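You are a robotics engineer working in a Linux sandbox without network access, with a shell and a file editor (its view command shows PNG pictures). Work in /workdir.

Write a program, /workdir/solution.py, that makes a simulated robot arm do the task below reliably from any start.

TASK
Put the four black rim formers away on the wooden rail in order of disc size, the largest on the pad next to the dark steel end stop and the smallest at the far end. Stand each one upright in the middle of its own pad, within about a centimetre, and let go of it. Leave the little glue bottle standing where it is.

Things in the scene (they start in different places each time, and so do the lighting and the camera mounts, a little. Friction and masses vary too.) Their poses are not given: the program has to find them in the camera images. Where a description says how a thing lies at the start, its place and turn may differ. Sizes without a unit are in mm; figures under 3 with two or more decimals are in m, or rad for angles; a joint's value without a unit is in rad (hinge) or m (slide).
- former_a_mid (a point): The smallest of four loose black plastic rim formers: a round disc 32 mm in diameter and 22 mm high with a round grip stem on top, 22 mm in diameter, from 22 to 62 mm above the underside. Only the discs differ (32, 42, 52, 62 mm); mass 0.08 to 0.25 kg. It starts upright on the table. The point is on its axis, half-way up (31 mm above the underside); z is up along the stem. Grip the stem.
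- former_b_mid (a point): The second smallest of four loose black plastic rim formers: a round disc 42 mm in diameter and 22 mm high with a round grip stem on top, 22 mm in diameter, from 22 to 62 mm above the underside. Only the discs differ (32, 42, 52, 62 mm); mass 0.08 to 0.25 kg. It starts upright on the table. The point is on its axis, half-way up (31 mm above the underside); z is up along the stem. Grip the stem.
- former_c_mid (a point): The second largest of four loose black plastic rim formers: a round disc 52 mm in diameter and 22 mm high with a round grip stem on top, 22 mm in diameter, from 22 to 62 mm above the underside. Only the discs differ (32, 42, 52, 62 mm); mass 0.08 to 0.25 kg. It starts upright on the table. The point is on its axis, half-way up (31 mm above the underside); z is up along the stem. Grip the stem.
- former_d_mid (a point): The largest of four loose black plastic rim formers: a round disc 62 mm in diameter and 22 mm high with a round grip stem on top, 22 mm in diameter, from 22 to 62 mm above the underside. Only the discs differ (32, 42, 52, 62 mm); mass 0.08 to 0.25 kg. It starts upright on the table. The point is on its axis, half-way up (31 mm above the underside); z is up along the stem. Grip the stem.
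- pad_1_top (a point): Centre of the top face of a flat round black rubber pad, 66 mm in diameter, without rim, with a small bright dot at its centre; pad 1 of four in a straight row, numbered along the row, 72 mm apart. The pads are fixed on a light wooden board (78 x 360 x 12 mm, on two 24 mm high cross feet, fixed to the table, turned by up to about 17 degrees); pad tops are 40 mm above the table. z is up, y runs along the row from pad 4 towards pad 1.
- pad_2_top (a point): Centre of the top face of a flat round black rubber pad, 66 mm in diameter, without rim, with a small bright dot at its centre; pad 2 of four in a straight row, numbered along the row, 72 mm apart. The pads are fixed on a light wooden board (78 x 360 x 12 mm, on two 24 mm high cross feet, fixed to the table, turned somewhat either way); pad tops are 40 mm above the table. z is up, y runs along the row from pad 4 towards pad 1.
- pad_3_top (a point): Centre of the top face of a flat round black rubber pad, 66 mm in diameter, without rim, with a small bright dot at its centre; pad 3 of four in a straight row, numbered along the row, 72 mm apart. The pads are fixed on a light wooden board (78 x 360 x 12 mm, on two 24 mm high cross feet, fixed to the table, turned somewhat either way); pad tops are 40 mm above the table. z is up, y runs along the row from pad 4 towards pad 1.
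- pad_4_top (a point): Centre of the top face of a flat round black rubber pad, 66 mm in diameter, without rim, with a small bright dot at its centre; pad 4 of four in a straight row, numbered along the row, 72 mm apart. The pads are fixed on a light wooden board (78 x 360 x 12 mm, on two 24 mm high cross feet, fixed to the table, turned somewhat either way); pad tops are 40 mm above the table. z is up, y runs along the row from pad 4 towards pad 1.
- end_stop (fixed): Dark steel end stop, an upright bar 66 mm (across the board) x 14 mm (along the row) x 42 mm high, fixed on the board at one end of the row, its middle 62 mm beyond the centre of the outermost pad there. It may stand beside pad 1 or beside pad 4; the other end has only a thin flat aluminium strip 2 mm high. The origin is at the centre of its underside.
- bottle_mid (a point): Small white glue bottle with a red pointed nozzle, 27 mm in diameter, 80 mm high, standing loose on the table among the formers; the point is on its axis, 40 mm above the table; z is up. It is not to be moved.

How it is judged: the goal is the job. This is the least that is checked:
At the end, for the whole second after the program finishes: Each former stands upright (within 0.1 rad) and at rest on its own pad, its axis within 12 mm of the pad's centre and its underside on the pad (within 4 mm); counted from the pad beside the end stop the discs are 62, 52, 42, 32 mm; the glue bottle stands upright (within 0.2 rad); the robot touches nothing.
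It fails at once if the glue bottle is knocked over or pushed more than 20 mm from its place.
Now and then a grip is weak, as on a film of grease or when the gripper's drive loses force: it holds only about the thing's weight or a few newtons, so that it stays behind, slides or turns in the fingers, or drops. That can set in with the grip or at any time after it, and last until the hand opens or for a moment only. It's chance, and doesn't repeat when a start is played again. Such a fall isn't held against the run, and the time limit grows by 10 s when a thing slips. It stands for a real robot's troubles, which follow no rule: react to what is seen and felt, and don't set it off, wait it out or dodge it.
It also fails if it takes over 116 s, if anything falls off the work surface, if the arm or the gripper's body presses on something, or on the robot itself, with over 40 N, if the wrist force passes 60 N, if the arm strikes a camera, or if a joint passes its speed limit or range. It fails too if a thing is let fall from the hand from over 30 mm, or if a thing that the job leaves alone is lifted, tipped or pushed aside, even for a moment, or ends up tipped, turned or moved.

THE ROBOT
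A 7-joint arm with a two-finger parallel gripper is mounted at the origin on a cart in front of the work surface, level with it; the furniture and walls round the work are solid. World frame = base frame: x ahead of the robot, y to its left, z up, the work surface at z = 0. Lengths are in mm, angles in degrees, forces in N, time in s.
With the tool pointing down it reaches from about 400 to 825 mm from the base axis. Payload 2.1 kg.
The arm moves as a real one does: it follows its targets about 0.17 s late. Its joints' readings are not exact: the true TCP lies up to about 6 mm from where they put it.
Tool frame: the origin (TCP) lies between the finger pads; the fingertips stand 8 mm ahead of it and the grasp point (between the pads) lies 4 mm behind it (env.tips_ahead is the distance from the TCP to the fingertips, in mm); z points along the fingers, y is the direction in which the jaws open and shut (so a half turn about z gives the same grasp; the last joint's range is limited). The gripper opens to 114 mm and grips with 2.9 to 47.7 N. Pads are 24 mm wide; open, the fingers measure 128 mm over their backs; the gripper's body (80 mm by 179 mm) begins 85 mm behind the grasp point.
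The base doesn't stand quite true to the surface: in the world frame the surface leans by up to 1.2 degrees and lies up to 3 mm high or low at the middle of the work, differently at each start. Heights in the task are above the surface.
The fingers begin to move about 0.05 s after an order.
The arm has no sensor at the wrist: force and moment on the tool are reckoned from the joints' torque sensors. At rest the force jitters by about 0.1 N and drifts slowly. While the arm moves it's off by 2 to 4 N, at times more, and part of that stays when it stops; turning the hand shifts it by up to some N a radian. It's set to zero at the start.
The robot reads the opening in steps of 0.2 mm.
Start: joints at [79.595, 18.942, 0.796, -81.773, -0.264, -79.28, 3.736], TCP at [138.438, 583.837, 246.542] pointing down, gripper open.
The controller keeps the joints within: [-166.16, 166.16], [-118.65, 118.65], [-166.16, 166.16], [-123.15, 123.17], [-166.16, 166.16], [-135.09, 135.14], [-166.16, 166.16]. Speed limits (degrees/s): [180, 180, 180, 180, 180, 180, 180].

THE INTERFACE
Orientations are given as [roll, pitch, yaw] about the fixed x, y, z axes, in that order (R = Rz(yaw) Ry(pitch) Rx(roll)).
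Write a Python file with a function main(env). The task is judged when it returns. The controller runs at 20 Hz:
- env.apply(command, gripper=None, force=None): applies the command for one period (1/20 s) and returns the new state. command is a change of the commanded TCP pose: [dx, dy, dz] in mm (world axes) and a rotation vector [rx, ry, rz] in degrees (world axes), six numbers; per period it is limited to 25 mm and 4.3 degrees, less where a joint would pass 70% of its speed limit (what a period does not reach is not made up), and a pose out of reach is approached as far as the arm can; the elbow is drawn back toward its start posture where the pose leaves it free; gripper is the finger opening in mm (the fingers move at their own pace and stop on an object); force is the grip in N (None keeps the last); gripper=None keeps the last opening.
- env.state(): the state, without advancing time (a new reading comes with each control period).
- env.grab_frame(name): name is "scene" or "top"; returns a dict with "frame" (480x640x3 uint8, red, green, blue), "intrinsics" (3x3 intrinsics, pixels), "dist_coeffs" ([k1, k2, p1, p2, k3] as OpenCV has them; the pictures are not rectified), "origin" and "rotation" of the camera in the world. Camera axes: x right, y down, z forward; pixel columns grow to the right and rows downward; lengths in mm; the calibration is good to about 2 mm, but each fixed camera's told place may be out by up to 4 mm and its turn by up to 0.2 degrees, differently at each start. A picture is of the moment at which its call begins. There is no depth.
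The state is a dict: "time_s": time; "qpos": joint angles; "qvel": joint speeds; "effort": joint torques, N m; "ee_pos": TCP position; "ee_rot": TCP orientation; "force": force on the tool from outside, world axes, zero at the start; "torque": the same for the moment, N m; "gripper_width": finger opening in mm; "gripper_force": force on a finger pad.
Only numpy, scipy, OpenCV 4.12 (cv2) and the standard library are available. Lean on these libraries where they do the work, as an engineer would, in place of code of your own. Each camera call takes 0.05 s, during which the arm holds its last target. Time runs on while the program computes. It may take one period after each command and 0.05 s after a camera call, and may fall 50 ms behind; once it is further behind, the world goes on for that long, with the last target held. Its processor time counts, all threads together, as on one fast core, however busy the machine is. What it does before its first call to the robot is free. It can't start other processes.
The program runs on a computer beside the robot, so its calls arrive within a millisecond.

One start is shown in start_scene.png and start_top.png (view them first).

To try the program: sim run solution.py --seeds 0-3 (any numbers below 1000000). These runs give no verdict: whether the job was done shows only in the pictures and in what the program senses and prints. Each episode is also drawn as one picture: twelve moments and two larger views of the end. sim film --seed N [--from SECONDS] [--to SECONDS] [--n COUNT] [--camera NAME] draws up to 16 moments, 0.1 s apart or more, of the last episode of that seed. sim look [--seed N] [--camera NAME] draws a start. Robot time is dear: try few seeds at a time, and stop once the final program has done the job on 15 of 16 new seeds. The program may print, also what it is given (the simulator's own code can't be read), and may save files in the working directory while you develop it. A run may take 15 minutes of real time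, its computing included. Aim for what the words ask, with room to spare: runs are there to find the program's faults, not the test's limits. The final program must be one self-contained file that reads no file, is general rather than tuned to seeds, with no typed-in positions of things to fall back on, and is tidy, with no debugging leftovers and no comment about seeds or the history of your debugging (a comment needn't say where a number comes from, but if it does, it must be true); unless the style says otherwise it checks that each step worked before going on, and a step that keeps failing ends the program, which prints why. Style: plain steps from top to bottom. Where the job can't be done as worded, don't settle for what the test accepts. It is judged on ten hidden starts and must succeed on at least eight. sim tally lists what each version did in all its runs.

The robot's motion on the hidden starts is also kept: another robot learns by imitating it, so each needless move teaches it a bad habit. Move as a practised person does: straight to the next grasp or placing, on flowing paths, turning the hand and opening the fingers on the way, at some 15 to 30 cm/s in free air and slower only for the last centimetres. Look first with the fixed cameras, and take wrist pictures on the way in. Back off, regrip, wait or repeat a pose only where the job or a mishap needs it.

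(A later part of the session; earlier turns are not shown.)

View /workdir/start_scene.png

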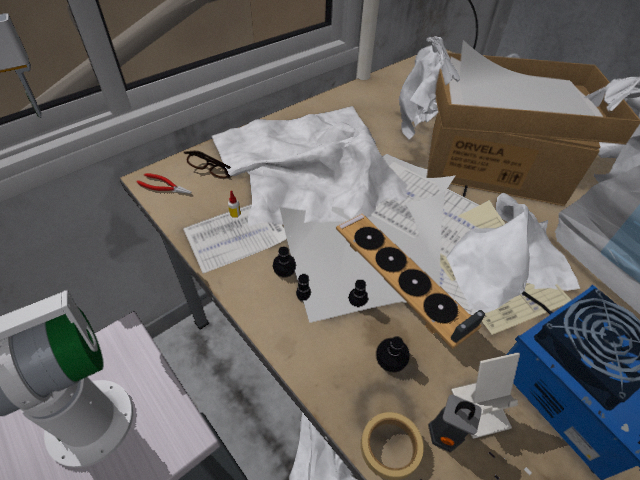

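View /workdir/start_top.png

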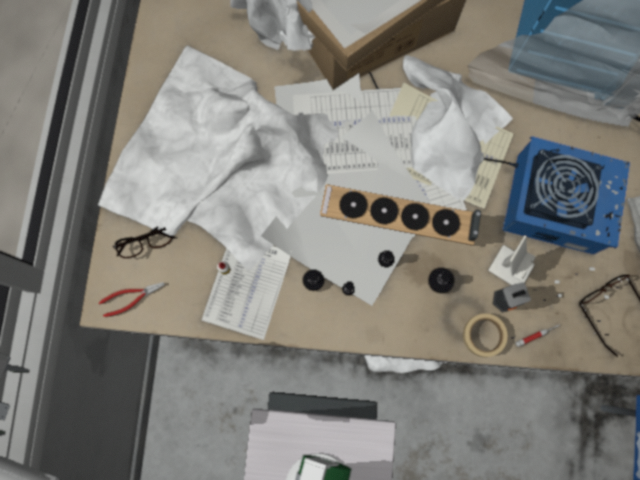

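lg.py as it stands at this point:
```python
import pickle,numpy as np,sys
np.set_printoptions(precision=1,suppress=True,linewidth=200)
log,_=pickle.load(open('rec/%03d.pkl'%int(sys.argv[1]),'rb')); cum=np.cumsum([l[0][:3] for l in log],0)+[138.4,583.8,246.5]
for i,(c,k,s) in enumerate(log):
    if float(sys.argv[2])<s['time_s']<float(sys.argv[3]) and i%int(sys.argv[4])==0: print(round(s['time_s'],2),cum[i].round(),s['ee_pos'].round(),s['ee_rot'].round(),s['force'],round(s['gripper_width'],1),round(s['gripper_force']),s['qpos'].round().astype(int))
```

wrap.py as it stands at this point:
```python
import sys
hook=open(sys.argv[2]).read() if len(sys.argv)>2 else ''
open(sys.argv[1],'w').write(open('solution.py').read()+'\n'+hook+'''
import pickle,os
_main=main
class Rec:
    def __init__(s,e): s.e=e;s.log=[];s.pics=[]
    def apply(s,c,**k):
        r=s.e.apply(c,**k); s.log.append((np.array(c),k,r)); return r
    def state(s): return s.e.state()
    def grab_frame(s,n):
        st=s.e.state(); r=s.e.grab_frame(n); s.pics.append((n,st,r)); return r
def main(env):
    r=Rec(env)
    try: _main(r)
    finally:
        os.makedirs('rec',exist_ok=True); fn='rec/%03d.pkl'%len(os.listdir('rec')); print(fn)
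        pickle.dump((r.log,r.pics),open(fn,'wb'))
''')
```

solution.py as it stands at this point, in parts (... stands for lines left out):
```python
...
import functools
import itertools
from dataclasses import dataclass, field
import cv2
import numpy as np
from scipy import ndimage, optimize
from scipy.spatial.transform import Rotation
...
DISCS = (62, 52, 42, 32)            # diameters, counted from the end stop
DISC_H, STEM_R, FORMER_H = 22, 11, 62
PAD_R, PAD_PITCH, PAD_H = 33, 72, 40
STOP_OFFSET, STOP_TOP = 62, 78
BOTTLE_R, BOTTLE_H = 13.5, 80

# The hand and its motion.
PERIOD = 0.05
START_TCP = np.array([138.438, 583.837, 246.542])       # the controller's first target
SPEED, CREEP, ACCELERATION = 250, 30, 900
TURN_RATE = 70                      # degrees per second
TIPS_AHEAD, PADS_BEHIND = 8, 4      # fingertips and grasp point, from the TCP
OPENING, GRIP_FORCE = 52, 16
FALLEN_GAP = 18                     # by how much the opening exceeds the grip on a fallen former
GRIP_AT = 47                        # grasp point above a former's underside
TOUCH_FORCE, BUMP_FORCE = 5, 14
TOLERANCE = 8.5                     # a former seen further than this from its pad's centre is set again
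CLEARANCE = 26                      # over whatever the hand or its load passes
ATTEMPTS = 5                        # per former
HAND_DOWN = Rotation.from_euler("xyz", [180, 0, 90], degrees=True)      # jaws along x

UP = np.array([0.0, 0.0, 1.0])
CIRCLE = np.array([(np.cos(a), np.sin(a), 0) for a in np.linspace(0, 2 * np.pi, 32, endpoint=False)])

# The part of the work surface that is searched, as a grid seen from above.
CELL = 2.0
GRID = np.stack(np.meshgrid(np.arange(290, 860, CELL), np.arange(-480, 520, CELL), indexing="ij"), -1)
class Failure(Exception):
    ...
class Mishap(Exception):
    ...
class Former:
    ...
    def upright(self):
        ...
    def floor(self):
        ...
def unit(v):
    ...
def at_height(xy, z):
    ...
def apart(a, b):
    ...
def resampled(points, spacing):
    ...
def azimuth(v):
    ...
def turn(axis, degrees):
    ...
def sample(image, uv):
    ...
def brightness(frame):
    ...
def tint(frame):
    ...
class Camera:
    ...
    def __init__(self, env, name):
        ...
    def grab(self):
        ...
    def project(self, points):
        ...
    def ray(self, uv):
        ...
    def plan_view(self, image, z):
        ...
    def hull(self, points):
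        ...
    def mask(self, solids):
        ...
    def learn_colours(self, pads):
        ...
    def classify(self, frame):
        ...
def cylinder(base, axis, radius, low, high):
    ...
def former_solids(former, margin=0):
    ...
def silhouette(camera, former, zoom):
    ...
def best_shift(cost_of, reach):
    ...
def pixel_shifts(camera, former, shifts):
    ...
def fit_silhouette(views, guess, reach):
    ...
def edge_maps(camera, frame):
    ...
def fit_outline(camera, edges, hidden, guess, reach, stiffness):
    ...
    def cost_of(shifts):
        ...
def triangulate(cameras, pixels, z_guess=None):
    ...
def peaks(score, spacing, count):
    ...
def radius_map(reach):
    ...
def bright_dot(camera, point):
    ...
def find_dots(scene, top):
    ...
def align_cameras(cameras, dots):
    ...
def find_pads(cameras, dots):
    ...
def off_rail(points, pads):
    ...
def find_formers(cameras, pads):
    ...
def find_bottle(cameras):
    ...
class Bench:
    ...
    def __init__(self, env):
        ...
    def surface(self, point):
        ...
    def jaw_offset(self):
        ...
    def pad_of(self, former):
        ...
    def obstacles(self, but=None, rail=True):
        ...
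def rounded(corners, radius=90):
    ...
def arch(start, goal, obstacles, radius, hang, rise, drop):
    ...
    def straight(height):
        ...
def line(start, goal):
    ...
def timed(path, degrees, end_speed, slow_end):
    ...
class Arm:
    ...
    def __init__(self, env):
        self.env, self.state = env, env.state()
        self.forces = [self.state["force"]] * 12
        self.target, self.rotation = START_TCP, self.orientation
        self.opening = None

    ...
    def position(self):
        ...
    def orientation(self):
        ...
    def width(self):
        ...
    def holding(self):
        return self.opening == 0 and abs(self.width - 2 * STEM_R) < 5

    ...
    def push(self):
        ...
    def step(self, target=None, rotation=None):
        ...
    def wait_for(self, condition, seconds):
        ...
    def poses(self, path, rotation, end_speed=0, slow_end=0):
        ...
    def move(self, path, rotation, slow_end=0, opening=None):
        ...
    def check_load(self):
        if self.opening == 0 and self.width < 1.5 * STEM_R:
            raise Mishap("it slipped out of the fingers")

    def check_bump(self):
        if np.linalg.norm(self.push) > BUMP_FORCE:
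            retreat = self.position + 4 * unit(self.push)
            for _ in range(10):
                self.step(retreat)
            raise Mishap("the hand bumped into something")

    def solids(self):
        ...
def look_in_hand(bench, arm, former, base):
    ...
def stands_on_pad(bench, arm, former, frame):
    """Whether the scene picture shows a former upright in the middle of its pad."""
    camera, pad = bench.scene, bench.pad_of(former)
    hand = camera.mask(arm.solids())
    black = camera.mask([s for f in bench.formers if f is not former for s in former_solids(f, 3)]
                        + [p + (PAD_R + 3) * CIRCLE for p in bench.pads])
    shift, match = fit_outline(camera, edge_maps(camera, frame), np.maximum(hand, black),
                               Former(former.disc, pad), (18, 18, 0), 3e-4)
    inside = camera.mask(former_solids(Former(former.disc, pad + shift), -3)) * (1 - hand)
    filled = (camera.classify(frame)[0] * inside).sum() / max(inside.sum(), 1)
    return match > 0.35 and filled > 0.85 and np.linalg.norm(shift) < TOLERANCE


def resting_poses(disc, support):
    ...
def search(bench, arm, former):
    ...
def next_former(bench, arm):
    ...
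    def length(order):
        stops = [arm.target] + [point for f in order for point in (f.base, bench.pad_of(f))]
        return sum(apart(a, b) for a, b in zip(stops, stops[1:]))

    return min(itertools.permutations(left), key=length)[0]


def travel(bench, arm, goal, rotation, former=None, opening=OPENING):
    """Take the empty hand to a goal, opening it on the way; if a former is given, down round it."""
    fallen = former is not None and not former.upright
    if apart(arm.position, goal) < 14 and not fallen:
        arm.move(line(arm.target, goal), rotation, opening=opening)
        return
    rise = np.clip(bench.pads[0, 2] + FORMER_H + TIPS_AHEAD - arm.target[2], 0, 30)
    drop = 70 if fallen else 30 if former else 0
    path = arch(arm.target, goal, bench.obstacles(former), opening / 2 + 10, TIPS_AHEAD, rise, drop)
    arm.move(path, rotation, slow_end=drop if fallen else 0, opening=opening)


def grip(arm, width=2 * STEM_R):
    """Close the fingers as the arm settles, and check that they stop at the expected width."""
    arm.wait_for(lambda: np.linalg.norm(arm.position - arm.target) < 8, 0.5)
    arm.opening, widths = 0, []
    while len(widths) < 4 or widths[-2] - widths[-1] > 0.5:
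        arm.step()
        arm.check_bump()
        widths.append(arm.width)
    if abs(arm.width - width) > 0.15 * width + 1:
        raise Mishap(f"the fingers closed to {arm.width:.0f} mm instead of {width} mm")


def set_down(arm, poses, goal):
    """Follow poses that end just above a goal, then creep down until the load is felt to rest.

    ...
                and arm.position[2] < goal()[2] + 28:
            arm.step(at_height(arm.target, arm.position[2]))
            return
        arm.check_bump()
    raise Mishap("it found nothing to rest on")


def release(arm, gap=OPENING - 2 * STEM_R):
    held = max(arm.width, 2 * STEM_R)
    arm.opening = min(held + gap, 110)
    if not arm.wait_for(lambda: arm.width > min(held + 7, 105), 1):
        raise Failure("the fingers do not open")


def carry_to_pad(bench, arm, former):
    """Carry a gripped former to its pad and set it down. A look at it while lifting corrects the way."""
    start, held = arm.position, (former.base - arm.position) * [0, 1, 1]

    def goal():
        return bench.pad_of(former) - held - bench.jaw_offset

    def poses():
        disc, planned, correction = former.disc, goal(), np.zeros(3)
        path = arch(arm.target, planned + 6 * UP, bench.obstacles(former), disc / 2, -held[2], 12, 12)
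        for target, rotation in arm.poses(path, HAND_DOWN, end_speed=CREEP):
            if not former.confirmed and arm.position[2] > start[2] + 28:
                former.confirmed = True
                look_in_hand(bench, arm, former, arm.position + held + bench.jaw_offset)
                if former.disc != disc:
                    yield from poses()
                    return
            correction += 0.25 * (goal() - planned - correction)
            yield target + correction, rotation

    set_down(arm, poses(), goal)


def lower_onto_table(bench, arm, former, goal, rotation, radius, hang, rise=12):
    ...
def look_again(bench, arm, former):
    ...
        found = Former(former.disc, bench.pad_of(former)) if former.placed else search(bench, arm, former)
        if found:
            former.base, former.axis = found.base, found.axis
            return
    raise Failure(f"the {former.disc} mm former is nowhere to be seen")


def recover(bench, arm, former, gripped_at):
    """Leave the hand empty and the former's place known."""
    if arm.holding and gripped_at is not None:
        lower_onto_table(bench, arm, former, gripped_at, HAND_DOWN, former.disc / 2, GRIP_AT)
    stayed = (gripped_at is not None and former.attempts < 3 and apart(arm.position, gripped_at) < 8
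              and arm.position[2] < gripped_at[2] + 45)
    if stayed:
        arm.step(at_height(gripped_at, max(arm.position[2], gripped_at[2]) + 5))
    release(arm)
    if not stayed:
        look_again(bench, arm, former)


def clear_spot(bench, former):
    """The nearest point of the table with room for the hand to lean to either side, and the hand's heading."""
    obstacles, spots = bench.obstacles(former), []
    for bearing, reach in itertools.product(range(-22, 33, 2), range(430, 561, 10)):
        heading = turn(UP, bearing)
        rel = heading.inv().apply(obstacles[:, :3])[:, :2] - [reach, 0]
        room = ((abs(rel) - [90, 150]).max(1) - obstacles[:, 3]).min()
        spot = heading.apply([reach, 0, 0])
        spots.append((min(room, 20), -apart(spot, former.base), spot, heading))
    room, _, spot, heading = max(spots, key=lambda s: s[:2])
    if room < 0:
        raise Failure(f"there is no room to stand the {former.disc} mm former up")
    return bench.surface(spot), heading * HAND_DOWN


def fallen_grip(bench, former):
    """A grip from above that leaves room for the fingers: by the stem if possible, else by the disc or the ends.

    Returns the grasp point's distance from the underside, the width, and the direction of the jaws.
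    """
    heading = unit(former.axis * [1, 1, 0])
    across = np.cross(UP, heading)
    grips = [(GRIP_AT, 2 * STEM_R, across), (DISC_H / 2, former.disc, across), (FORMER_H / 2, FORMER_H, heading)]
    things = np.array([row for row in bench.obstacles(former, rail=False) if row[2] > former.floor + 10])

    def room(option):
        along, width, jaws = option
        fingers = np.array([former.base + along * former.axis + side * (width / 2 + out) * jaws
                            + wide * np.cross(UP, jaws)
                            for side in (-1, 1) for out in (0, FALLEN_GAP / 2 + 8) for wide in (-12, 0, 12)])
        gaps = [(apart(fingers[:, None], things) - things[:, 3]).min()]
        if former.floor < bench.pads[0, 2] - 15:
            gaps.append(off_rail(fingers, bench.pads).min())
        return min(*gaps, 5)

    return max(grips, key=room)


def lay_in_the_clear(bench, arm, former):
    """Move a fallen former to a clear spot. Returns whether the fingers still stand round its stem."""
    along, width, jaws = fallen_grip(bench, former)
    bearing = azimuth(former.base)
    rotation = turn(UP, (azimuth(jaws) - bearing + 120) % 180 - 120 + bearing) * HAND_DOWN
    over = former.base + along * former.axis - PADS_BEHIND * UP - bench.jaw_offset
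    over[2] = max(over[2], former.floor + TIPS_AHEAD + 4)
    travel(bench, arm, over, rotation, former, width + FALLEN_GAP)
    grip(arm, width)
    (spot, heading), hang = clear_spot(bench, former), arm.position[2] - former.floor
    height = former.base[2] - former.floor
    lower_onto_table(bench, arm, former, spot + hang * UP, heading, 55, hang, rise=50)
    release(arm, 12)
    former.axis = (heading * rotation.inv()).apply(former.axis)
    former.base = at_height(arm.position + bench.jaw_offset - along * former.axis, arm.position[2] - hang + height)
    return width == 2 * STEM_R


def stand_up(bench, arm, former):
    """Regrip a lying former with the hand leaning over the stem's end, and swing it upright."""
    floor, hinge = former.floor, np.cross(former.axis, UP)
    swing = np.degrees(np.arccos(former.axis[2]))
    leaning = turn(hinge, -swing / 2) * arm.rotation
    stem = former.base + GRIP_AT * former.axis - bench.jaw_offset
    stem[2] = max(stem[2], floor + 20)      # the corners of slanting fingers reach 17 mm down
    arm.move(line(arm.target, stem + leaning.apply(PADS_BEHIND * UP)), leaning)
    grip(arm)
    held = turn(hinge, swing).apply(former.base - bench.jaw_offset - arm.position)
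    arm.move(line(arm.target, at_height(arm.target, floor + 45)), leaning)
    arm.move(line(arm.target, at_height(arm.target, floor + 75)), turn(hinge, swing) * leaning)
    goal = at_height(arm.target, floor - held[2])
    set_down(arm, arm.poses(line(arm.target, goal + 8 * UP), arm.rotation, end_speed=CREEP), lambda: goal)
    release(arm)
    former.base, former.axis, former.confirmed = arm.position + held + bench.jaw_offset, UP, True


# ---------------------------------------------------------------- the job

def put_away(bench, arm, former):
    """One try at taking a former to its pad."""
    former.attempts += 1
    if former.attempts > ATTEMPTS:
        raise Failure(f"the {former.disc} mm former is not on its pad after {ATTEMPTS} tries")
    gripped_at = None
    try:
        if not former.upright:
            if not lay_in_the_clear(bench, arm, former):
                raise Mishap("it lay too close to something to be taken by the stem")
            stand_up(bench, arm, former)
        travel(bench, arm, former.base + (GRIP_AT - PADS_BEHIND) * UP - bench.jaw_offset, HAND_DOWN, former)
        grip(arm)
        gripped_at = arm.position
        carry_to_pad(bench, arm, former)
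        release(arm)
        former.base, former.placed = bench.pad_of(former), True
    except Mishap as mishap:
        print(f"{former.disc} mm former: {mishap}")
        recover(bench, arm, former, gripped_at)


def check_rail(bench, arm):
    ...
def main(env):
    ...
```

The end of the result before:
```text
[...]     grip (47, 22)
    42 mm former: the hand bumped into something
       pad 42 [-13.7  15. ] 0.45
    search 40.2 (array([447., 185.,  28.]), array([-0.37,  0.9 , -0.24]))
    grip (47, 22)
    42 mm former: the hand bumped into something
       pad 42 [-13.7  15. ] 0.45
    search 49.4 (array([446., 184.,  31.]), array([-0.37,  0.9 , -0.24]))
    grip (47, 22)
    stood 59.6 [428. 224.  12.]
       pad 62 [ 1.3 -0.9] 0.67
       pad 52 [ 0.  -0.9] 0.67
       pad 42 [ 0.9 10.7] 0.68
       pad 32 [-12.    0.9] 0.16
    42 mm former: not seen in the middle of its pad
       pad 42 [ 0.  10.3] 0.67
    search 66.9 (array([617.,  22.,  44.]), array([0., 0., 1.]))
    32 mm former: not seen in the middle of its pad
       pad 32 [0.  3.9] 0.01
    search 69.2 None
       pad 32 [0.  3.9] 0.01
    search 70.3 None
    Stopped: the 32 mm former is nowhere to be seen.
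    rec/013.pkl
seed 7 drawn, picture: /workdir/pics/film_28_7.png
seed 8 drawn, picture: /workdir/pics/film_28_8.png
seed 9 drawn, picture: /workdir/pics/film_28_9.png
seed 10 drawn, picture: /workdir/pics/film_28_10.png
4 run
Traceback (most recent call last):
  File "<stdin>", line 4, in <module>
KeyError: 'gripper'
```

```bash
cd /workdir; python3 - <<'E'
import pickle,numpy as np
np.set_printoptions(precision=1,suppress=True,linewidth=200)
for fn in range(4,8):
    log,_=pickle.load(open('rec/%03d.pkl'%fn,'rb'))
    G=np.array([(l[2]['gripper_force'],l[2]['gripper_width'],l[1].get('gripper')) for l in log],float)
    m=(G[:,2]==0)&(G[:,1]<22.3); idx=np.where(m)[0]
    print(fn,[ (np.percentile(G[s[1:],0],[0,50,100]).round(1).tolist(), np.percentile(G[s[1:],1],[0,100]).round(1).tolist()) for s in np.split(idx,np.where(np.diff(idx)>1)[0]+1)])
for fn in (11,12,13,14):
    log,_=pickle.load(open('rec/%03d.pkl'%fn,'rb')); print('==',fn)
    F=np.array([l[2]['force'] for l in log]); last=-99
    for i in range(12,len(F)):
        p=F[i]-np.median(F[i-11:i-2],0)
        if np.linalg.norm(p)>14 and i-last>12:
            last=i
            for j in (i-6,i-3,i-1,i): s=log[j][2]; print(round(s['time_s'],2),s['ee_pos'].round(),s['ee_rot'].round(),s['force'],round(s['gripper_width'],1),log[j][1]['gripper'],round(s['gripper_force']))
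            print()
E
python3 lg.py 13 4.6 5.9 1; python3 lg.py 13 14.3 15.6 1; sim film --seed 10 --from 4.6 --to 6.2 --n 12
```

View /workdir/pics/film_28_10.png

```text
4 [([16.0, 16.0, 16.0], [21.6, 21.6]), ([16.0, 16.0, 16.0], [21.6, 21.6]), ([16.0, 16.0, 16.0], [21.6, 21.6]), ([15.9, 15.9, 16.0], [21.6, 21.6])]
5 [([16.0, 16.0, 16.0], [21.6, 21.6]), ([16.0, 16.0, 16.0], [21.6, 21.6]), ([16.0, 16.0, 16.0], [21.6, 21.6]), ([16.0, 16.0, 16.0], [21.6, 21.6])]
6 [([15.9, 15.9, 16.0], [21.6, 21.6]), ([15.9, 15.9, 16.0], [21.6, 21.6]), ([15.9, 15.9, 16.0], [21.6, 21.6]), ([15.9, 15.9, 16.0], [21.6, 21.6])]
7 [([15.9, 15.9, 16.0], [21.6, 21.6]), ([15.9, 15.9, 16.0], [21.6, 21.6]), ([15.9, 15.9, 16.0], [21.6, 21.6]), ([15.9, 15.9, 15.9], [21.6, 21.6])]
== 11
30.18 [560. 131.  46.] [-179.   -0.   90.] [-8.   1.4  7.2] 23.9 0 16
30.32 [560. 131.  46.] [-179.   -0.   90.] [-7.2  1.9  6.3] 23.9 0 15
30.43 [560. 131.  47.] [-179.   -0.   90.] [-3.3  1.8 -1.5] 23.9 0 15
30.48 [560. 131.  47.] [-180.   -0.   90.] [  0.    0.5 -13.6] 23.7 0 15

30.82 [561. 131.  54.] [-180.   -0.   90.] [-14.1   1.3  24.1] 16.7 0 25
30.98 [561. 132.  53.] [180.  -0.  90.] [-14.8   2.1  24.3] 16.7 0 25
31.07 [561. 132.  53.] [180.  -0.  90.] [-11.2   1.7  12.1] 16.3 52 19
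31.12 [562. 132.  54.] [180.  -0.  90.] [-4.2  0.8 -2.6] 19.4 52 1

48.96 [470. 100.  19.] [180.  -0. 102.] [-1.3  0.4 -2.1] 21.6 0 16
49.11 [470. 100.  14.] [180.  -0. 102.] [ 0.2  0.9 -1.8] 21.6 0 16
49.21 [470. 100.  11.] [180.  -0. 102.] [-2.5  1.   9.5] 21.6 0 16
49.26 [470. 100.  11.] [180.   0. 102.] [-4.1  0.6 16.5] 21.6 0 16

49.91 [469.  98.  10.] [-180.   11.  102.] [-1.   0.3 -0.3] 34.1 34 0
50.06 [469. 100.  11.] [-180.   20.  102.] [-0.1  1.8  6.7] 34.1 34 4
50.16 [469. 101.  12.] [-180.   27.  102.] [-2.   5.3 10.1] 34.1 34 5
50.21 [469. 102.  13.] [-179.   30.  102.] [-3.5  5.3 13. ] 34.1 34 6

== 12
17.42 [608. 113.  91.] [180.  -0.  90.] [ 2.   0.2 -2. ] 21.6 0 16
17.57 [606. 112.  84.] [180.  -0.  90.] [ 1.6  0.4 -1.3] 21.6 0 16
17.67 [606. 112.  84.] [180.   0.  90.] [-2.9 -0.1 11. ] 21.6 0 16
17.72 [606. 112.  84.] [180.   0.  90.] [-3.1 -0.7 11.3] 21.6 52 16

21.52 [630. -29.  91.] [180.  -0.  90.] [ 1.6 -0.1 -2.5] 21.6 0 16
21.67 [631. -30.  87.] [180.  -0.  90.] [ 0.4  0.2 -0.9] 21.6 0 16
21.77 [632. -30.  83.] [180.  -0.  90.] [ 1.2  0.5 -0.4] 21.6 0 16
21.82 [632. -30.  82.] [180.  -0.  90.] [ 0.9  1.5 12.8] 21.6 0 16

28.47 [526. 119.  46.] [180.   0. 148.] [ 8.7 -0.1  0.8] 40.0 40 0
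28.62 [525. 118.  35.] [180.   0. 149.] [7.8 1.1 1.1] 40.0 40 0
28.72 [525. 117.  29.] [180.  -0. 149.] [ 5.   1.4 13.8] 40.0 40 7
28.77 [526. 118.  29.] [180.   0. 150.] [ 2.4  1.2 24.8] 40.0 40 12

37.44 [414. 152.  23.] [180.  -0. 110.] [ 4.  -1.1 -1.1] 29.6 0 16
37.59 [414. 151.  17.] [180.  -0. 110.] [ 3.7 -1.5 -0.5] 29.6 0 16
37.69 [414. 151.  14.] [180.  -0. 110.] [1.2 0.4 8.8] 29.6 0 16
37.74 [414. 151.  14.] [180.  -0. 110.] [-1.3  0.7 19. ] 29.6 0 16

45.55 [414. 152.  17.] [180.  -0. 110.] [ 3.3 -0.1 -0.9] 21.8 0 16
45.7 [414. 151.  12.] [180.  -0. 110.] [ 4.4 -0.1 -1.2] 21.8 0 16
45.8 [414. 151.   9.] [180.  -0. 110.] [1.4 0.  8.9] 21.8 0 16
45.85 [414. 151.   9.] [180.  -0. 110.] [-0.7 -0.6 22. ] 21.8 0 20

48.0 [418. 144.  15.] [-180.  -48.  109.] [ 3.6 -8.4  9.8] 21.6 0 19
48.15 [418. 144.  15.] [-180.  -48.  109.] [ 3.9 -7.7  9. ] 21.6 0 19
48.25 [418. 144.  15.] [-180.  -48.  109.] [ 2.  -1.9 -3.4] 21.6 0 16
48.3 [419. 146.  18.] [-180.  -48.  109.] [ 4.6 -1.5 -9. ] 21.6 0 16

56.17 [386. 190.  18.] [180.  -0. 116.] [ 5.5  0.1 -1. ] 21.6 0 16
56.33 [387. 189.  13.] [180.  -0. 116.] [ 4.3 -0.3 -0.1] 21.6 0 16
56.42 [387. 189.  10.] [180.  -0. 116.] [ 1.9 -0.9 10.3] 21.6 0 16
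56.48 [387. 189.  10.] [180.  -0. 116.] [ 0.  -1.3 22.8] 21.6 0 16

66.58 [ 643. -100.   89.] [180.  -0.  90.] [ 1.4 -0.1 -1. ] 21.6 0 16
66.72 [ 642. -100.   83.] [180.  -0.  90.] [ 2.  -0.5 -0.4] 21.6 0 16
66.83 [ 642. -100.   81.] [180.  -0.  90.] [ 0.4 -0.2  9.2] 21.6 0 16
66.88 [ 642. -100.   81.] [180.  -0.  90.] [-0.9 -0.7 14.1] 21.6 0 16

== 13
17.67 [ 586. -125.   94.] [180.   0.  90.] [-0.7 -0.8 -1.4] 21.6 0 16
17.82 [ 589. -126.   88.] [-180.    0.   90.] [-0.8 -0.4 -2.5] 21.6 0 16
17.92 [ 590. -126.   87.] [180.   0.  90.] [-3.2  0.6  9.1] 21.6 0 16
17.97 [ 590. -126.   87.] [180.   0.  90.] [-5.2  1.2 13.7] 21.6 0 16

27.87 [424. 225.  33.] [180.   0. 118.] [-0.1 -2.6 -0.9] 39.6 0 16
28.02 [424. 225.  28.] [180.   0. 118.] [-0.7 -2.  -0.6] 39.6 0 16
28.12 [424. 225.  25.] [180.   0. 118.] [-1.2 -2.6  9.3] 39.6 0 16
28.17 [424. 225.  25.] [180.   0. 118.] [-2.5 -2.4 18.5] 39.6 0 16

35.77 [424. 226.  22.] [180.   0. 118.] [-0.1 -1.7 -0.9] 21.6 0 16
35.92 [424. 225.  17.] [180.   0. 118.] [-1.1 -1.8 -0.4] 21.6 0 16
36.02 [424. 225.  15.] [180.   0. 118.] [-1.9 -2.2  7.2] 21.6 0 16
36.08 [424. 225.  14.] [180.   0. 118.] [-4.  -2.3 16.7] 21.6 0 16

36.62 [425. 223.  15.] [-180.    7.  117.] [-0.5 -2.4  0. ] 34.1 34 0
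36.77 [425. 224.  15.] [-180.   15.  118.] [ 0.5 -2.   9.3] 34.1 34 4
36.88 [424. 225.  16.] [-180.   21.  118.] [-1.5 -1.4 13.5] 34.1 34 6
36.92 [424. 225.  17.] [-180.   24.  118.] [-3.1  1.2 15.5] 34.1 34 7

44.99 [424. 225.  22.] [180.   0. 118.] [-0.3 -2.1 -1.7] 21.6 0 16
45.14 [424. 225.  17.] [180.   0. 118.] [ 0.5 -0.9 -1.4] 21.6 0 16
45.24 [424. 225.  15.] [180.   0. 118.] [-3.1 -1.5  9.6] 21.6 0 16
45.29 [424. 225.  15.] [180.   0. 118.] [-4.5 -2.  17.8] 21.6 0 16

45.79 [425. 223.  15.] [-180.    5.  117.] [-0.  -0.9  0.1] 34.1 34 0
45.94 [424. 223.  15.] [-180.   12.  117.] [-0.9 -2.6  7.3] 34.1 34 4
46.04 [424. 224.  16.] [-180.   18.  118.] [-1.8 -0.8 11.1] 34.1 34 6
46.09 [424. 224.  16.] [-180.   21.  118.] [-3.9 -0.4 14. ] 34.1 34 7

53.95 [423. 225.  26.] [-180.    0.  118.] [-1.1 -2.1 -0.9] 21.6 0 16
54.1 [424. 225.  20.] [180.   0. 118.] [-0.5 -1.9 -0.7] 21.6 0 16
54.2 [424. 225.  17.] [180.   0. 118.] [-1.4 -1.5  5. ] 21.6 0 16
54.25 [424. 225.  17.] [180.   0. 118.] [-3.1 -2.2 12.8] 21.6 0 16

63.25 [615.  16. 104.] [180.   0.  90.] [-0.1 -0.5 -1.4] 21.6 0 16
63.4 [618.  17.  94.] [180.   0.  90.] [-0.9 -0.3 -1.2] 21.6 0 16
63.5 [619.  17.  91.] [180.   0.  90.] [-1.6 -0.   8.4] 21.6 0 16
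63.55 [619.  17.  91.] [180.   0.  90.] [-3.4  0.2 13.9] 21.6 0 16

== 14
26.88 [565.   4.  48.] [179.   0.   4.] [-0.8 -5.5  3.5] 40.0 40 1
27.02 [565.   8.  38.] [180.   0.   1.] [-1.2 -4.3  1.6] 40.0 40 0
27.12 [566.   9.  34.] [180.   0.   1.] [-3.3 -4.  13.4] 40.0 40 6
27.18 [568.  11.  33.] [180.  -0.   1.] [-4.4 -2.  20.7] 40.0 40 10

37.45 [488. 109.  18.] [-180.   57.  103.] [-8.9 11.1 10.5] 33.9 34 6
37.6 [489. 107.  18.] [180.  58. 103.] [-5.3  9.1  5. ] 34.1 0 4
37.7 [493. 107.  18.] [179.  58. 103.] [-2.6  7.1  1.9] 25.7 0 3
37.75 [494. 107.  18.] [180.  58. 103.] [-0.3  6.6 -0.1] 22.2 0 17

45.89 [473.  84.  22.] [180.  -0. 100.] [-0.9  0.8  0.1] 21.6 0 16
46.04 [473.  84.  17.] [180.  -0. 100.] [-1.4  0.5 -1.1] 21.6 0 16
46.14 [473.  84.  14.] [180.  -0. 100.] [-1.   1.5  4.8] 21.6 0 16
46.19 [473.  84.  13.] [180.  -0. 100.] [-2.9  1.7 12.8] 21.6 0 16

46.84 [473.  81.  13.] [180.  11. 100.] [-1.4  1.3 -0.5] 34.1 34 0
46.99 [472.  82.  14.] [-180.   19.  100.] [-2.5  1.3  7.5] 34.1 34 4
47.09 [472.  83.  15.] [-180.   26.  100.] [-3.2  4.7 10.5] 34.1 34 6
47.14 [472.  84.  15.] [-180.   29.  100.] [-4.1  7.  13.8] 34.1 34 7

70.29 [490.  17.  21.] [180.  -0.  92.] [-0.5  0.7 -0.5] 21.8 0 16
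70.44 [490.  17.  15.] [180.  -0.  92.] [-0.7  0.7 -0.5] 21.8 0 16
70.54 [490.  17.  12.] [180.  -0.  92.] [-0.6  1.3  6.4] 21.8 0 16
70.59 [490.  17.  12.] [180.  -0.  92.] [-2.4  1.9 15.5] 21.8 0 16

4.62 [622.  98. 117.] [592. 123. 123.] [-180.    0.   90.] [-1.7  0.5 -1.9] 21.6 16 [ 22  26  -9 -89   4 -65 -78]
4.67 [629.  92. 114.] [601. 115. 122.] [-180.    0.   90.] [-1.8 -0.6 -0.5] 21.6 16 [ 21  27  -9 -88   4 -66 -78]
4.72 [633.  88. 110.] [610. 106. 120.] [-180.    0.   90.] [-1.3 -0.3 -1.6] 21.6 16 [ 20  28  -9 -87   4 -66 -79]
4.78 [635.  86. 105.] [618.  99. 118.] [180.   0.  90.] [-2.   1.3  0.3] 24.3 0 [ 19  28  -8 -86   4 -66 -80]
4.83 [635.  86.  99.] [626.  91. 115.] [180.   0.  90.] [ 0.9 -1.1  0.7] 26.1 0 [ 18  29  -8 -86   4 -65 -81]
4.88 [635.  86.  94.] [630.  87. 111.] [180.   0.  90.] [-0.8 -1.2  1.6] 26.7 0 [ 17  30  -8 -85   4 -65 -81]
4.92 [635.  86.  91.] [636.  85. 108.] [179.   0.  90.] [2.5 0.7 8.3] 26.9 4 [ 17  30  -8 -85   4 -65 -81]
4.97 [635.  86. 108.] [640.  83. 107.] [179.   1.  90.] [ 3.2  0.6 11. ] 26.9 6 [ 16  30  -8 -85   3 -64 -82]
5.03 [635.  86. 108.] [642.  82. 107.] [179.   1.  90.] [ 2.4 -1.3  8.5] 24.1 5 [ 16  30  -7 -85   3 -64 -82]
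5.08 [635.  86. 108.] [641.  82. 107.] [179.   1.  90.] [ 1.3 -0.8  5.6] 27.1 3 [ 16  30  -7 -85   3 -64 -82]
5.12 [635.  86. 108.] [639.  83. 107.] [179.   0.  90.] [ 0.1 -1.   4.2] 32.4 2 [ 16  30  -7 -85   3 -65 -82]
5.17 [635.  86. 108.] [638.  84. 107.] [180.   0.  90.] [ 0.3 -1.3  2.5] 38.8 1 [ 16  30  -7 -85   4 -65 -82]
5.22 [635.  86. 110.] [636.  85. 107.] [180.   0.  90.] [-0.7 -1.5  0.6] 45.3 0 [ 16  30  -7 -85   4 -65 -81]
5.28 [635.  86. 113.] [636.  87. 107.] [-180.    0.   90.] [-0.3 -1.6 -1. ] 49.6 0 [ 16  30  -7 -85   3 -65 -81]
5.33 [635.  86. 118.] [635.  88. 107.] [-180.    0.   90.] [ 0.1 -0.3 -0.8] 51.2 0 [ 16  30  -6 -85   3 -65 -81]
5.38 [634.  86. 126.] [634.  88. 109.] [-180.    0.   90.] [-0.3 -0.4 -1.5] 51.8 0 [ 16  30  -6 -85   3 -66 -81]
5.42 [631.  86. 136.] [633.  87. 112.] [-180.    0.   90.] [ 0.4 -0.2 -1.1] 51.8 0 [ 15  30  -6 -84   3 -66 -81]
5.47 [626.  85. 146.] [632.  87. 118.] [-180.    0.   90.] [-0.3 -0.4 -1.2] 52.0 0 [ 15  29  -6 -84   3 -67 -81]
5.53 [620.  85. 154.] [631.  86. 126.] [-180.    0.   90.] [-1.  -0.2 -1.2] 52.0 0 [ 15  29  -6 -84   3 -67 -81]
5.58 [612.  84. 161.] [629.  86. 135.] [-180.    0.   90.] [-0.8  0.2 -0.9] 52.0 0 [ 15  28  -6 -84   3 -68 -81]
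5.62 [602.  84. 167.] [625.  85. 145.] [180.   0.  90.] [-2.1 -1.1 -0.2] 52.0 0 [ 15  27  -6 -84   3 -69 -81]
5.67 [591.  83. 172.] [621.  84. 154.] [180.   0.  90.] [ 0.  -0.6 -0.6] 52.0 0 [ 15  26  -6 -85   3 -69 -81]
5.72 [579.  82. 175.] [614.  84. 161.] [180.   0.  90.] [ 0.3 -1.6 -0.8] 52.0 0 [ 16  25  -6 -85   2 -70 -80]
5.78 [567.  81. 177.] [605.  83. 167.] [180.   0.  90.] [ 0.1 -0.1  0.6] 52.0 0 [ 16  24  -6 -86   2 -70 -80]
5.83 [555.  80. 177.] [595.  82. 172.] [180.   0.  90.] [-0.3 -1.9 -0.9] 52.0 0 [ 16  22  -6 -88   2 -70 -80]
5.88 [542.  79. 178.] [583.  81. 175.] [180.   0.  90.] [ 0.2 -0.7  0.2] 52.0 0 [ 16  21  -6 -89   2 -70 -80]
14.32 [ 470. -114.   48.] [ 469. -115.   51.] [180.   0.  90.] [-2.2  1.   0.1] 49.2 0 [   3   19  -14 -111    6  -51 -104]
14.37 [ 470. -114.   48.] [ 469. -115.   50.] [180.   0.  90.] [-2.2  0.1  0.4] 43.7 0 [   3   19  -14 -111    6  -51 -104]
14.42 [ 470. -114.   48.] [ 470. -114.   49.] [180.   0.  90.] [-2.  -0.5  0.1] 37.3 0 [   3   19  -14 -111    6  -50 -104]
14.47 [ 470. -114.   48.] [ 470. -114.   49.] [180.   0.  90.] [-1.5 -0.9 -0. ] 30.8 0 [   3   19  -14 -111    6  -50 -104]
14.52 [ 470. -114.   48.] [ 470. -113.   49.] [180.   0.  90.] [-2.  -1.1  1. ] 24.1 0 [   3   19  -14 -111    6  -50 -104]
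14.57 [ 470. -114.   48.] [ 470. -113.   49.] [180.   0.  90.] [-1.6 -0.2  3.4] 21.6 16 [   3   19  -14 -111    6  -50 -104]
14.62 [ 470. -114.   48.] [ 470. -113.   49.] [180.   0.  90.] [-1.9  0.1  3.9] 21.6 16 [   3   19  -14 -111    6  -50 -104]
14.67 [ 470. -114.   50.] [ 470. -113.   49.] [180.   0.  90.] [-2.5  0.6  5.9] 21.6 16 [   3   19  -14 -111    6  -51 -104]
14.72 [ 470. -114.   53.] [ 470. -113.   49.] [-180.    0.   90.] [-2.8  1.3  7.3] 21.6 16 [   2   19  -14 -111    6  -51 -104]
14.77 [ 470. -114.   58.] [ 470. -114.   48.] [-180.    0.   90.] [-1.7  0.3  0. ] 21.6 16 [   2   19  -14 -111    5  -50 -104]
14.82 [ 470. -114.   65.] [ 469. -114.   49.] [-180.    0.   90.] [-0.7  0.4 -3.1] 21.6 16 [   2   19  -13 -111    5  -51 -104]
14.87 [ 471. -115.   75.] [ 468. -114.   52.] [-180.    0.   90.] [ 0.3 -0.8 -3.9] 21.6 16 [   2   19  -13 -111    5  -51 -104]
14.92 [ 473. -115.   86.] [ 467. -114.   57.] [-180.    0.   90.] [-1.  -0.2 -4. ] 21.4 16 [   2   18  -13 -111    5  -52 -103]
14.97 [ 478. -115.   97.] [ 466. -114.   64.] [-179.    0.   90.] [-2.   0.3 -4.3] 21.2 16 [   2   18  -13 -110    5  -53 -103]
15.02 [ 484. -116.  105.] [ 468. -114.   73.] [-179.    0.   90.] [-1.8 -1.  -1.8] 16.9 0 [   2   17  -13 -110    5  -54 -103]
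15.07 [ 492. -116.  111.] [ 473. -115.   83.] [-180.    0.   90.] [-0.8 -0.6 -0.5] 6.1 0 [   2   17  -13 -109    4  -55 -103]
15.12 [ 476. -114.   94.] [ 478. -115.   92.] [-180.    0.   90.] [-0.3 -1.  -0.3] 2.0 0 [   2   17  -13 -108    4  -57 -103]
15.17 [ 476. -114.   94.] [ 484. -116.   96.] [179.   0.  90.] [ 4.5 -1.7 -0.2] 0.8 0 [   2   16  -13 -107    4  -56 -102]
15.22 [ 476. -114.   94.] [ 481. -115.   97.] [180.   0.  90.] [-0.9  0.2 -0.1] 3.7 0 [   2   16  -13 -107    4  -57 -103]
15.27 [ 476. -114.   94.] [ 478. -114.   96.] [-180.    0.   90.] [-0.5 -0.4 -0.3] 9.2 0 [   2   16  -13 -107    4  -57 -103]
15.32 [ 476. -114.   94.] [ 477. -114.   95.] [-180.    0.   90.] [-0.2 -0.5  0.1] 15.3 0 [   2   16  -13 -108    4  -57 -103]
15.37 [ 476. -114.   94.] [ 476. -114.   95.] [-180.    0.   90.] [-0.4 -0.9  0.2] 22.0 0 [   2   16  -13 -108    4  -57 -102]
15.42 [ 476. -114.   94.] [ 476. -114.   94.] [-180.    0.   90.] [-0.2 -0.7 -0.4] 28.6 0 [   2   16  -13 -108    4  -57 -102]
15.47 [ 476. -114.   94.] [ 476. -114.   94.] [180.   0.  90.] [-0.1 -0.9 -0.4] 35.3 0 [   2   16  -12 -108    4  -57 -102]
15.52 [ 475. -114.   93.] [ 476. -114.   94.] [180.   0.  90.] [-0.2 -0.9 -0.2] 42.2 0 [   2   16  -12 -108    4  -57 -102]
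15.57 [ 475. -114.   90.] [ 476. -114.   94.] [180.   0.  90.] [-0.3 -1.2 -0.1] 48.1 0 [   1   16  -12 -108    4  -56 -102]
picture: /workdir/pics/part_2_10.png
```

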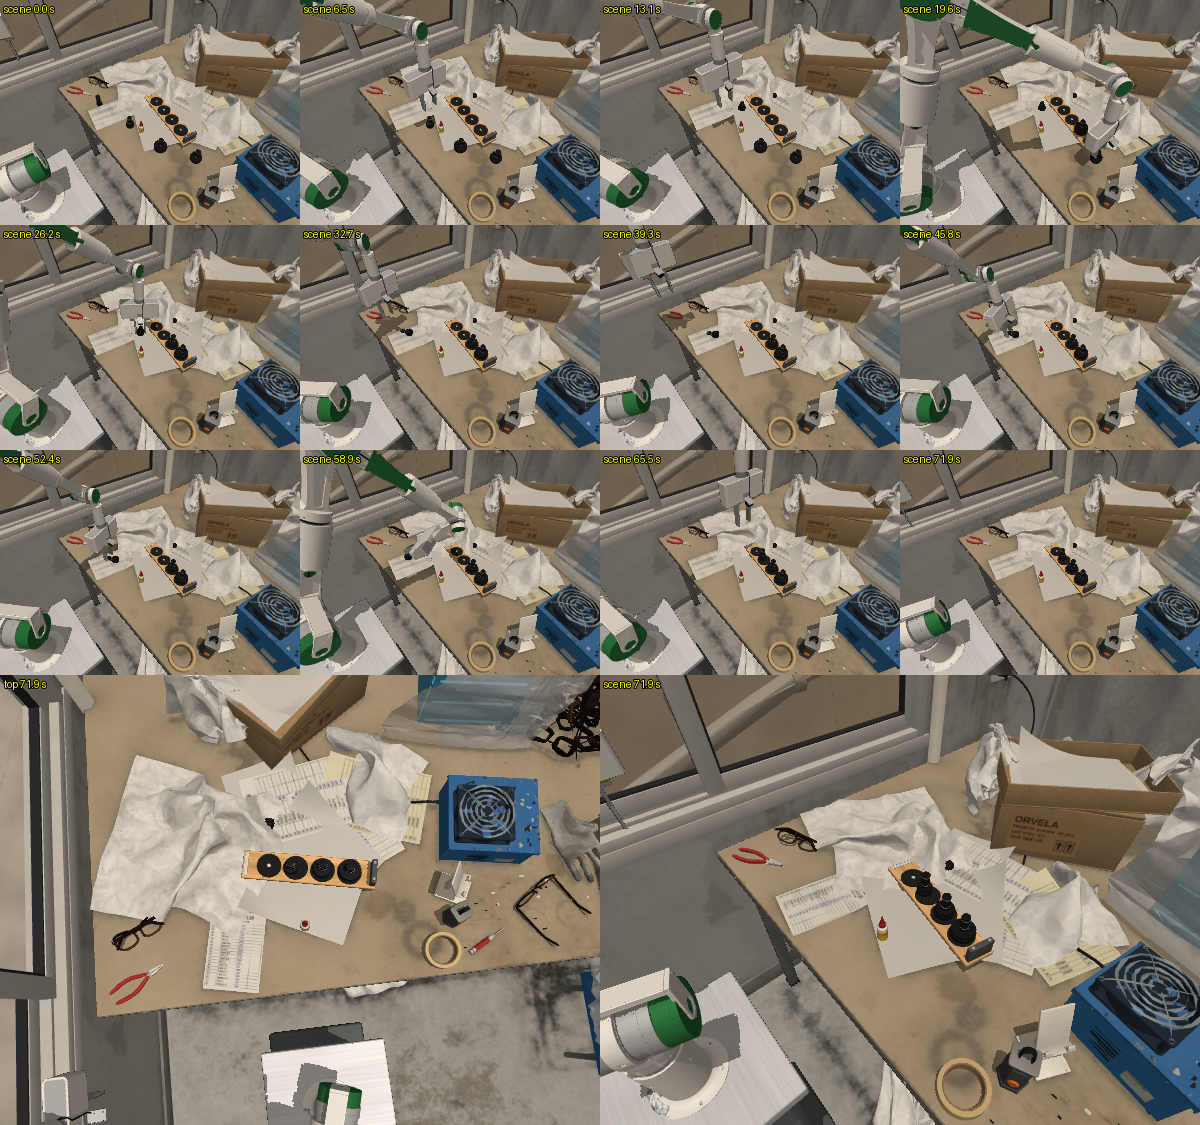

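```bash
cd /workdir; python3 - <<'E'
s=open('/workdir/solution.py').read()
def rep(a,b):
    global s
    assert s.count(a)==1,(a,s.count(a)); s=s.replace(a,b)
rep("FALLEN_GAP = 18                     # by how much the opening exceeds the grip on a fallen former\n","")
rep("TURN_RATE = 70 ","TURN_RATE = 60 ")
rep("ATTEMPTS = 5 ","ATTEMPTS = 7 ")
rep("        self.opening = None\n","        self.opening = None         # as commanded; 0 while gripping\n        self.grip_width = 0\n")
rep("abs(self.width - 2 * STEM_R) < 5","abs(self.width - self.grip_width) < 4")
rep("if self.opening == 0 and self.width < 1.5 * STEM_R:","if self.opening == 0 and not self.holding:")
rep("if np.linalg.norm(self.push) > BUMP_FORCE:","if min(np.linalg.norm(self.push), np.linalg.norm(self.forces[-1])) > BUMP_FORCE:")
rep("match > 0.35 and filled","match > 0.4 and filled")
rep("    if abs(arm.width - width) > 0.15","    arm.grip_width = arm.width\n    if abs(arm.width - width) > 0.15")
a=s.index("def travel("); b=s.index("def grip(")
s=s[:a]+'''def travel(bench, arm, goal, rotation, former=None, opening=OPENING):
    """Take the empty hand to a goal, opening it on the way; if a former is given, down round it.

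    A former that has been dropped is approached straight from above, and slowly.
    """
    if apart(arm.position, goal) < 10 and (former is None or former.upright):
        arm.move(line(arm.target, goal), rotation, opening=opening)
        return
    careful = 60 if former and former.attempts > 1 else 0
    rise = np.clip(bench.pads[0, 2] + FORMER_H + TIPS_AHEAD - arm.target[2], 0, 30)
    drop = max(careful, 30) if former else 0
    path = arch(arm.target, goal, bench.obstacles(former), opening / 2 + 10, TIPS_AHEAD, rise, drop)
    arm.move(path, rotation, slow_end=careful, opening=opening)


def jaws_along(direction, point):
    """The downward hand with its jaws along a direction, turned so that the last joint stays in range."""
    bearing = azimuth(point)
    return turn(UP, (azimuth(direction) - bearing + 120) % 180 - 120 + bearing) * HAND_DOWN


'''+s[b:]
rep("def carry_to_pad(",'''def pick_up(bench, arm, former):
    """Grip a standing former by its stem."""
    goal = former.base + (GRIP_AT - PADS_BEHIND) * UP - bench.jaw_offset
    gap = off_rail(former.base, bench.pads)
    if gap > 36 or former.base[2] > bench.pads[0, 2] - PAD_H / 2:
        travel(bench, arm, goal, HAND_DOWN, former)
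        grip(arm)
        return

    # Close by the rail the fingers need room, and the disc may be under the board's edge: draw it out.
    outward = unit(np.array([off_rail(former.base + step, bench.pads) - gap for step in np.eye(3)]))
    travel(bench, arm, goal + 8 * UP, jaws_along(np.cross(UP, outward), goal), former)
    grip(arm)
    pull = max(former.disc / 2 + 8 - gap, 1) * outward
    arm.move(line(arm.target, arm.target + pull), arm.rotation, slow_end=50)
    former.base, former.confirmed = former.base + pull, True


def carry_to_pad(''')
rep("start, held = arm.position, (former.base - arm.position) * [0, 1, 1]","start, held = arm.position, np.clip(former.base - arm.position, [0, -3, -FORMER_H], [0, 3, 0])")
a=s.index("def recover("); b=s.index("def clear_spot(")
s=s[:a]+'''def recover(bench, arm, former, gripped_at):
    """Leave the hand empty and the former's place known."""
    if gripped_at is not None and arm.holding:
        lower_onto_table(bench, arm, former, gripped_at, HAND_DOWN, former.disc / 2, GRIP_AT)
        gripped_at = None
    arm.opening = min(max(arm.width, 2 * STEM_R) + 20, 110)
    # One that slid out while the hand was still right above it has stayed behind: grip it again at once.
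    stayed = (gripped_at is not None and former.attempts < 3 and apart(arm.position, gripped_at) < 8
              and arm.position[2] < gripped_at[2] + 45)
    if stayed:
        arm.step(at_height(gripped_at, arm.position[2] + 5))
    arm.wait_for(lambda: arm.width > arm.opening - 10, 0.5)
    if not stayed:
        look_again(bench, arm, former)


'''+s[b:]
a=s.index("def fallen_grip("); b=s.index("# ---------------------------------------------------------------- the job")
s=s[:a]+'''def fallen_grip(bench, former):
    """A grip from above that leaves room for the fingers: by the stem if possible, else by the disc or the ends.

    Returns the grasp point's distance from the underside, the width, the opening and the direction of the jaws.
    """
    heading = unit(former.axis * [1, 1, 0])
    across = np.cross(UP, heading)
    holds = [(GRIP_AT, 2 * STEM_R, across), (DISC_H / 2, former.disc, across), (FORMER_H / 2, FORMER_H, heading)]
    things = bench.obstacles(former, rail=False)

    def room(option):
        along, width, opening, jaws = option
        fingers = np.array([former.base + along * former.axis + side * out * jaws + wide * np.cross(UP, jaws)
                            for side in (-1, 1) for out in (width / 2, opening / 2 + 8) for wide in (-12, 0, 12)])
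        gaps = [(apart(fingers[:, None], things) - things[:, 3]).min()]
        if former.floor < bench.pads[0, 2] - PAD_H / 2:
            gaps.append(off_rail(fingers, bench.pads).min())
        return min(*gaps, 5)

    return max([(along, width, width + gap, jaws) for along, width, jaws in holds for gap in (30, 18)], key=room)


def lay_in_the_clear(bench, arm, former):
    """Move a fallen former to a clear spot. Returns whether the fingers stand round its stem."""
    along, width, opening, jaws = fallen_grip(bench, former)
    rotation = jaws_along(jaws, former.base)
    over = former.base + along * former.axis - PADS_BEHIND * UP - bench.jaw_offset
    over[2] = max(over[2], former.floor + TIPS_AHEAD + 4)
    travel(bench, arm, over, rotation, former, opening)
    grip(arm, width)
    (spot, heading), hang = clear_spot(bench, former), arm.position[2] - former.floor
    height = former.base[2] - former.floor
    lower_onto_table(bench, arm, former, spot + hang * UP, heading, 55, hang, rise=50)
    release(arm)
    former.axis = (heading * rotation.inv()).apply(former.axis)
    former.base = at_height(arm.position + bench.jaw_offset - along * former.axis, arm.position[2] - hang + height)
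    return width == 2 * STEM_R


def stand_up(bench, arm, former):
    """Regrip a lying former with the hand leaning over the stem's end, and swing it upright."""
    floor, hinge = former.floor, np.cross(former.axis, UP)
    swing = np.degrees(np.arccos(former.axis[2]))
    leaning = turn(hinge, -swing / 2) * arm.rotation
    stem = former.base + GRIP_AT * former.axis - bench.jaw_offset
    stem[2] = max(stem[2], floor + 21)      # the corners of slanting fingers reach 17 mm down
    over = stem + leaning.apply(PADS_BEHIND * UP)
    arm.move(line(arm.target, over + 9 * UP), arm.rotation)
    arm.move(line(arm.target, over + 7 * UP), leaning)
    arm.move(line(arm.target, over), leaning, slow_end=7)
    grip(arm)

    held = turn(hinge, swing).apply(former.base - bench.jaw_offset - arm.position)
    arm.move(line(arm.target, at_height(arm.target, floor + 55)), leaning)
    arm.move(line(arm.target, at_height(arm.target, floor + 75)), turn(hinge, swing) * leaning)
    goal = at_height(arm.target, floor - held[2])
    set_down(arm, arm.poses(line(arm.target, goal + 12 * UP), arm.rotation, end_speed=CREEP), lambda: goal)
    release(arm)
    former.base, former.axis = arm.position + held + bench.jaw_offset, UP
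    arm.move(line(arm.target, arm.target + 50 * UP), arm.rotation)


'''+s[b:]
a=s.index("        if not former.upright:\n            if not lay"); b=s.index("    except Mishap as mishap:")
s=s[:a]+'''        if former.upright:
            pick_up(bench, arm, former)
            gripped_at = arm.position
            carry_to_pad(bench, arm, former)
            release(arm)
            former.base, former.placed = bench.pad_of(former), True
        else:
            if lay_in_the_clear(bench, arm, former):
                stand_up(bench, arm, former)
            look_again(bench, arm, former)
'''+s[b:]
rep('"""One try at taking a former to its pad."""','"""One try at taking a standing former to its pad, or at standing a fallen one up."""')
rep('''def release(arm, gap=OPENING - 2 * STEM_R):
    held = max(arm.width, 2 * STEM_R)
    arm.opening = min(held + gap, 110)
    if not arm.wait_for(lambda: arm.width > min(held + 7, 105), 1):''','''def release(arm):
    arm.opening = arm.grip_width + OPENING - 2 * STEM_R
    if not arm.wait_for(lambda: arm.width > arm.grip_width + 7, 1):''')
open('/workdir/solution.py','w').write(s)
E
cat trace.py > drop.py; cat >> drop.py <<'E'
_c=carry_to_pad; T={'n':None}
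import random
_step=Arm.step
def carry_to_pad(b,a,f):
    T['n']=int(10+apart(f.base,b.pad_of(f))/12.5*random.uniform(.1,.8)) if f.attempts==1 and f.disc==T.setdefault('d',random.choice(DISCS)) else None
    _c(b,a,f)
def step(s,*a):
    if T['n'] is not None and s.opening==0:
        T['n']-=1
        if T['n']<=0:
            if T['n']==0: print('DROP',round(s.state['time_s'],1),s.position.round())
            s.opening=24; _step(s,*a); s.opening=0
            if T['n']<-2: T['n']=None
            return
    _step(s,*a)
Arm.step=step
E
python3 wrap.py dev.py drop.py && sim run dev.py --seeds 12-15
```

```text
seed 12: ran (30.0 s, 0.55 s of it while the program computed)
  peaks (forces smoothed over 0.04 s; joint_speed as a share of its limit): {'wrist_N': 9.68, 'joint_speed': 0.21}
  printed:
    hand 3.8 52 52 []
    hand 9.1 42 42 [3.1]
    hand 13.8 62 62 [3.1 1.8]
    DROP 14.0 [ 551. -102.  104.]
    62 mm former: it slipped out of the fingers
       pad 62 [-12.9  -9. ] 0.33
    search 17.2 (array([556., -96.,  -2.]), array([0., 0., 1.]))
    hand 25.4 32 32 [3.1 1.8 3.6]
       pad 62 [3.  0.9] 0.66
       pad 52 [3.  0.9] 0.66
       pad 42 [1.7 1.7] 0.68
       pad 32 [-0.9  0.9] 0.77
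    All four formers stand on their pads.
    rec/015.pkl
seed 13: ran (29.14 s, 0.79 s of it while the program computed)
  peaks (forces smoothed over 0.04 s; joint_speed as a share of its limit): {'wrist_N': 14.26, 'joint_speed': 0.21}
  printed:
    hand 3.9 32 32 [-1.4]
    hand 9.0 62 62 [-1.4  1.5]
    DROP 9.2 [ 541. -195.   99.]
    62 mm former: it slipped out of the fingers
       pad 62 [-15. -12.] 0.37
    search 12.3 (array([ 538., -198.,    2.]), array([0., 0., 1.]))
    hand 14.9 52 52 [-1.4  1.5 -2. ]
    hand 19.8 42 42 [-1.4  1.5 -2.   1.4]
       pad 62 [2.1 0. ] 0.68
       pad 52 [0.9 3.9] 0.6
       pad 42 [2.6 1.7] 0.67
       pad 32 [3.9 3.9] 0.69
    All four formers stand on their pads.
    rec/016.pkl
seed 14: ran (75.53 s, 3.43 s of it while the program computed)
  peaks (forces smoothed over 0.04 s; joint_speed as a share of its limit): {'wrist_N': 34.9, 'joint_speed': 0.34}
  printed:
    hand 3.8 52 52 [-1.4]
    hand 8.8 62 62 [-1.4  1.8]
    hand 13.1 32 32 [-1.4  1.8  0.1]
    hand 17.7 42 42 [-1.4  1.8  0.1]
    DROP 17.8 [ 520. -145.  100.]
    42 mm former: it slipped out of the fingers
       pad 42 [-3.9 -2.1] 0.1
    search 21.0 (array([ 490., -137.,   21.]), array([-0.96,  0.14, -0.24]))
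    grip (47, 22)
    42 mm former: the hand bumped into something
       pad 42 [-3.9 -2.1] 0.1
    search 31.3 (array([421., -98.,  21.]), array([-0.37, -0.9 , -0.24]))
    grip (47, 22)
    42 mm former: the hand bumped into something
       pad 42 [-3.9 -2.1] 0.1
    search 39.8 (array([ 417., -103.,   22.]), array([-0.31, -0.92, -0.24]))
    grip (47, 22)
    42 mm former: the hand bumped into something
       pad 42 [-3.9 -2.1] 0.1
    search 48.3 (array([ 418., -103.,   21.]), array([-0.31, -0.92, -0.24]))
    grip (47, 22)
    42 mm former: the hand bumped into something
       pad 42 [-3.9 -2.1] 0.1
    search 57.0 (array([ 419., -103.,   21.]), array([-0.31, -0.92, -0.24]))
    grip (47, 22)
    42 mm former: the hand bumped into something
       pad 42 [-3.9 -2.1] 0.1
    search 65.4 (array([ 418., -103.,   22.]), array([-0.31, -0.92, -0.24]))
    grip (47, 22)
    42 mm former: the hand bumped into something
       pad 42 [-3.9 -2.1] 0.1
    search 73.7 (array([ 419., -103.,   21.]), array([-0.31, -0.92, -0.24]))
    Stopped: the 42 mm former is not on its pad after 7 tries.
    rec/018.pkl
seed 15: ran (25.21 s, 0.26 s of it while the program computed)
  peaks (forces smoothed over 0.04 s; joint_speed as a share of its limit): {'wrist_N': 12.23, 'joint_speed': 0.21}
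  printed:
    hand 3.7 52 52 [-1.4]
    32 mm former: it slipped out of the fingers
    32 mm former: it slipped out of the fingers
    hand 12.2 32 32 [-1.4 -2. ]
    hand 16.7 62 62 [-1.4 -2.  -0. ]
    hand 21.3 42 42 [-1.4 -2.  -0.  -1.6]
       pad 62 [ 0.  -0.9] 0.61
       pad 52 [0.  5.1] 0.69
       pad 42 [2.1 2.1] 0.68
       pad 32 [3.  3.9] 0.7
    All four formers stand on their pads.
    rec/017.pkl
seed 12 drawn, picture: /workdir/pics/film_32_12.png
seed 13 drawn, picture: /workdir/pics/film_32_13.png
seed 14 drawn, picture: /workdir/pics/film_32_14.png
seed 15 drawn, picture: /workdir/pics/film_32_15.png
4 run
```

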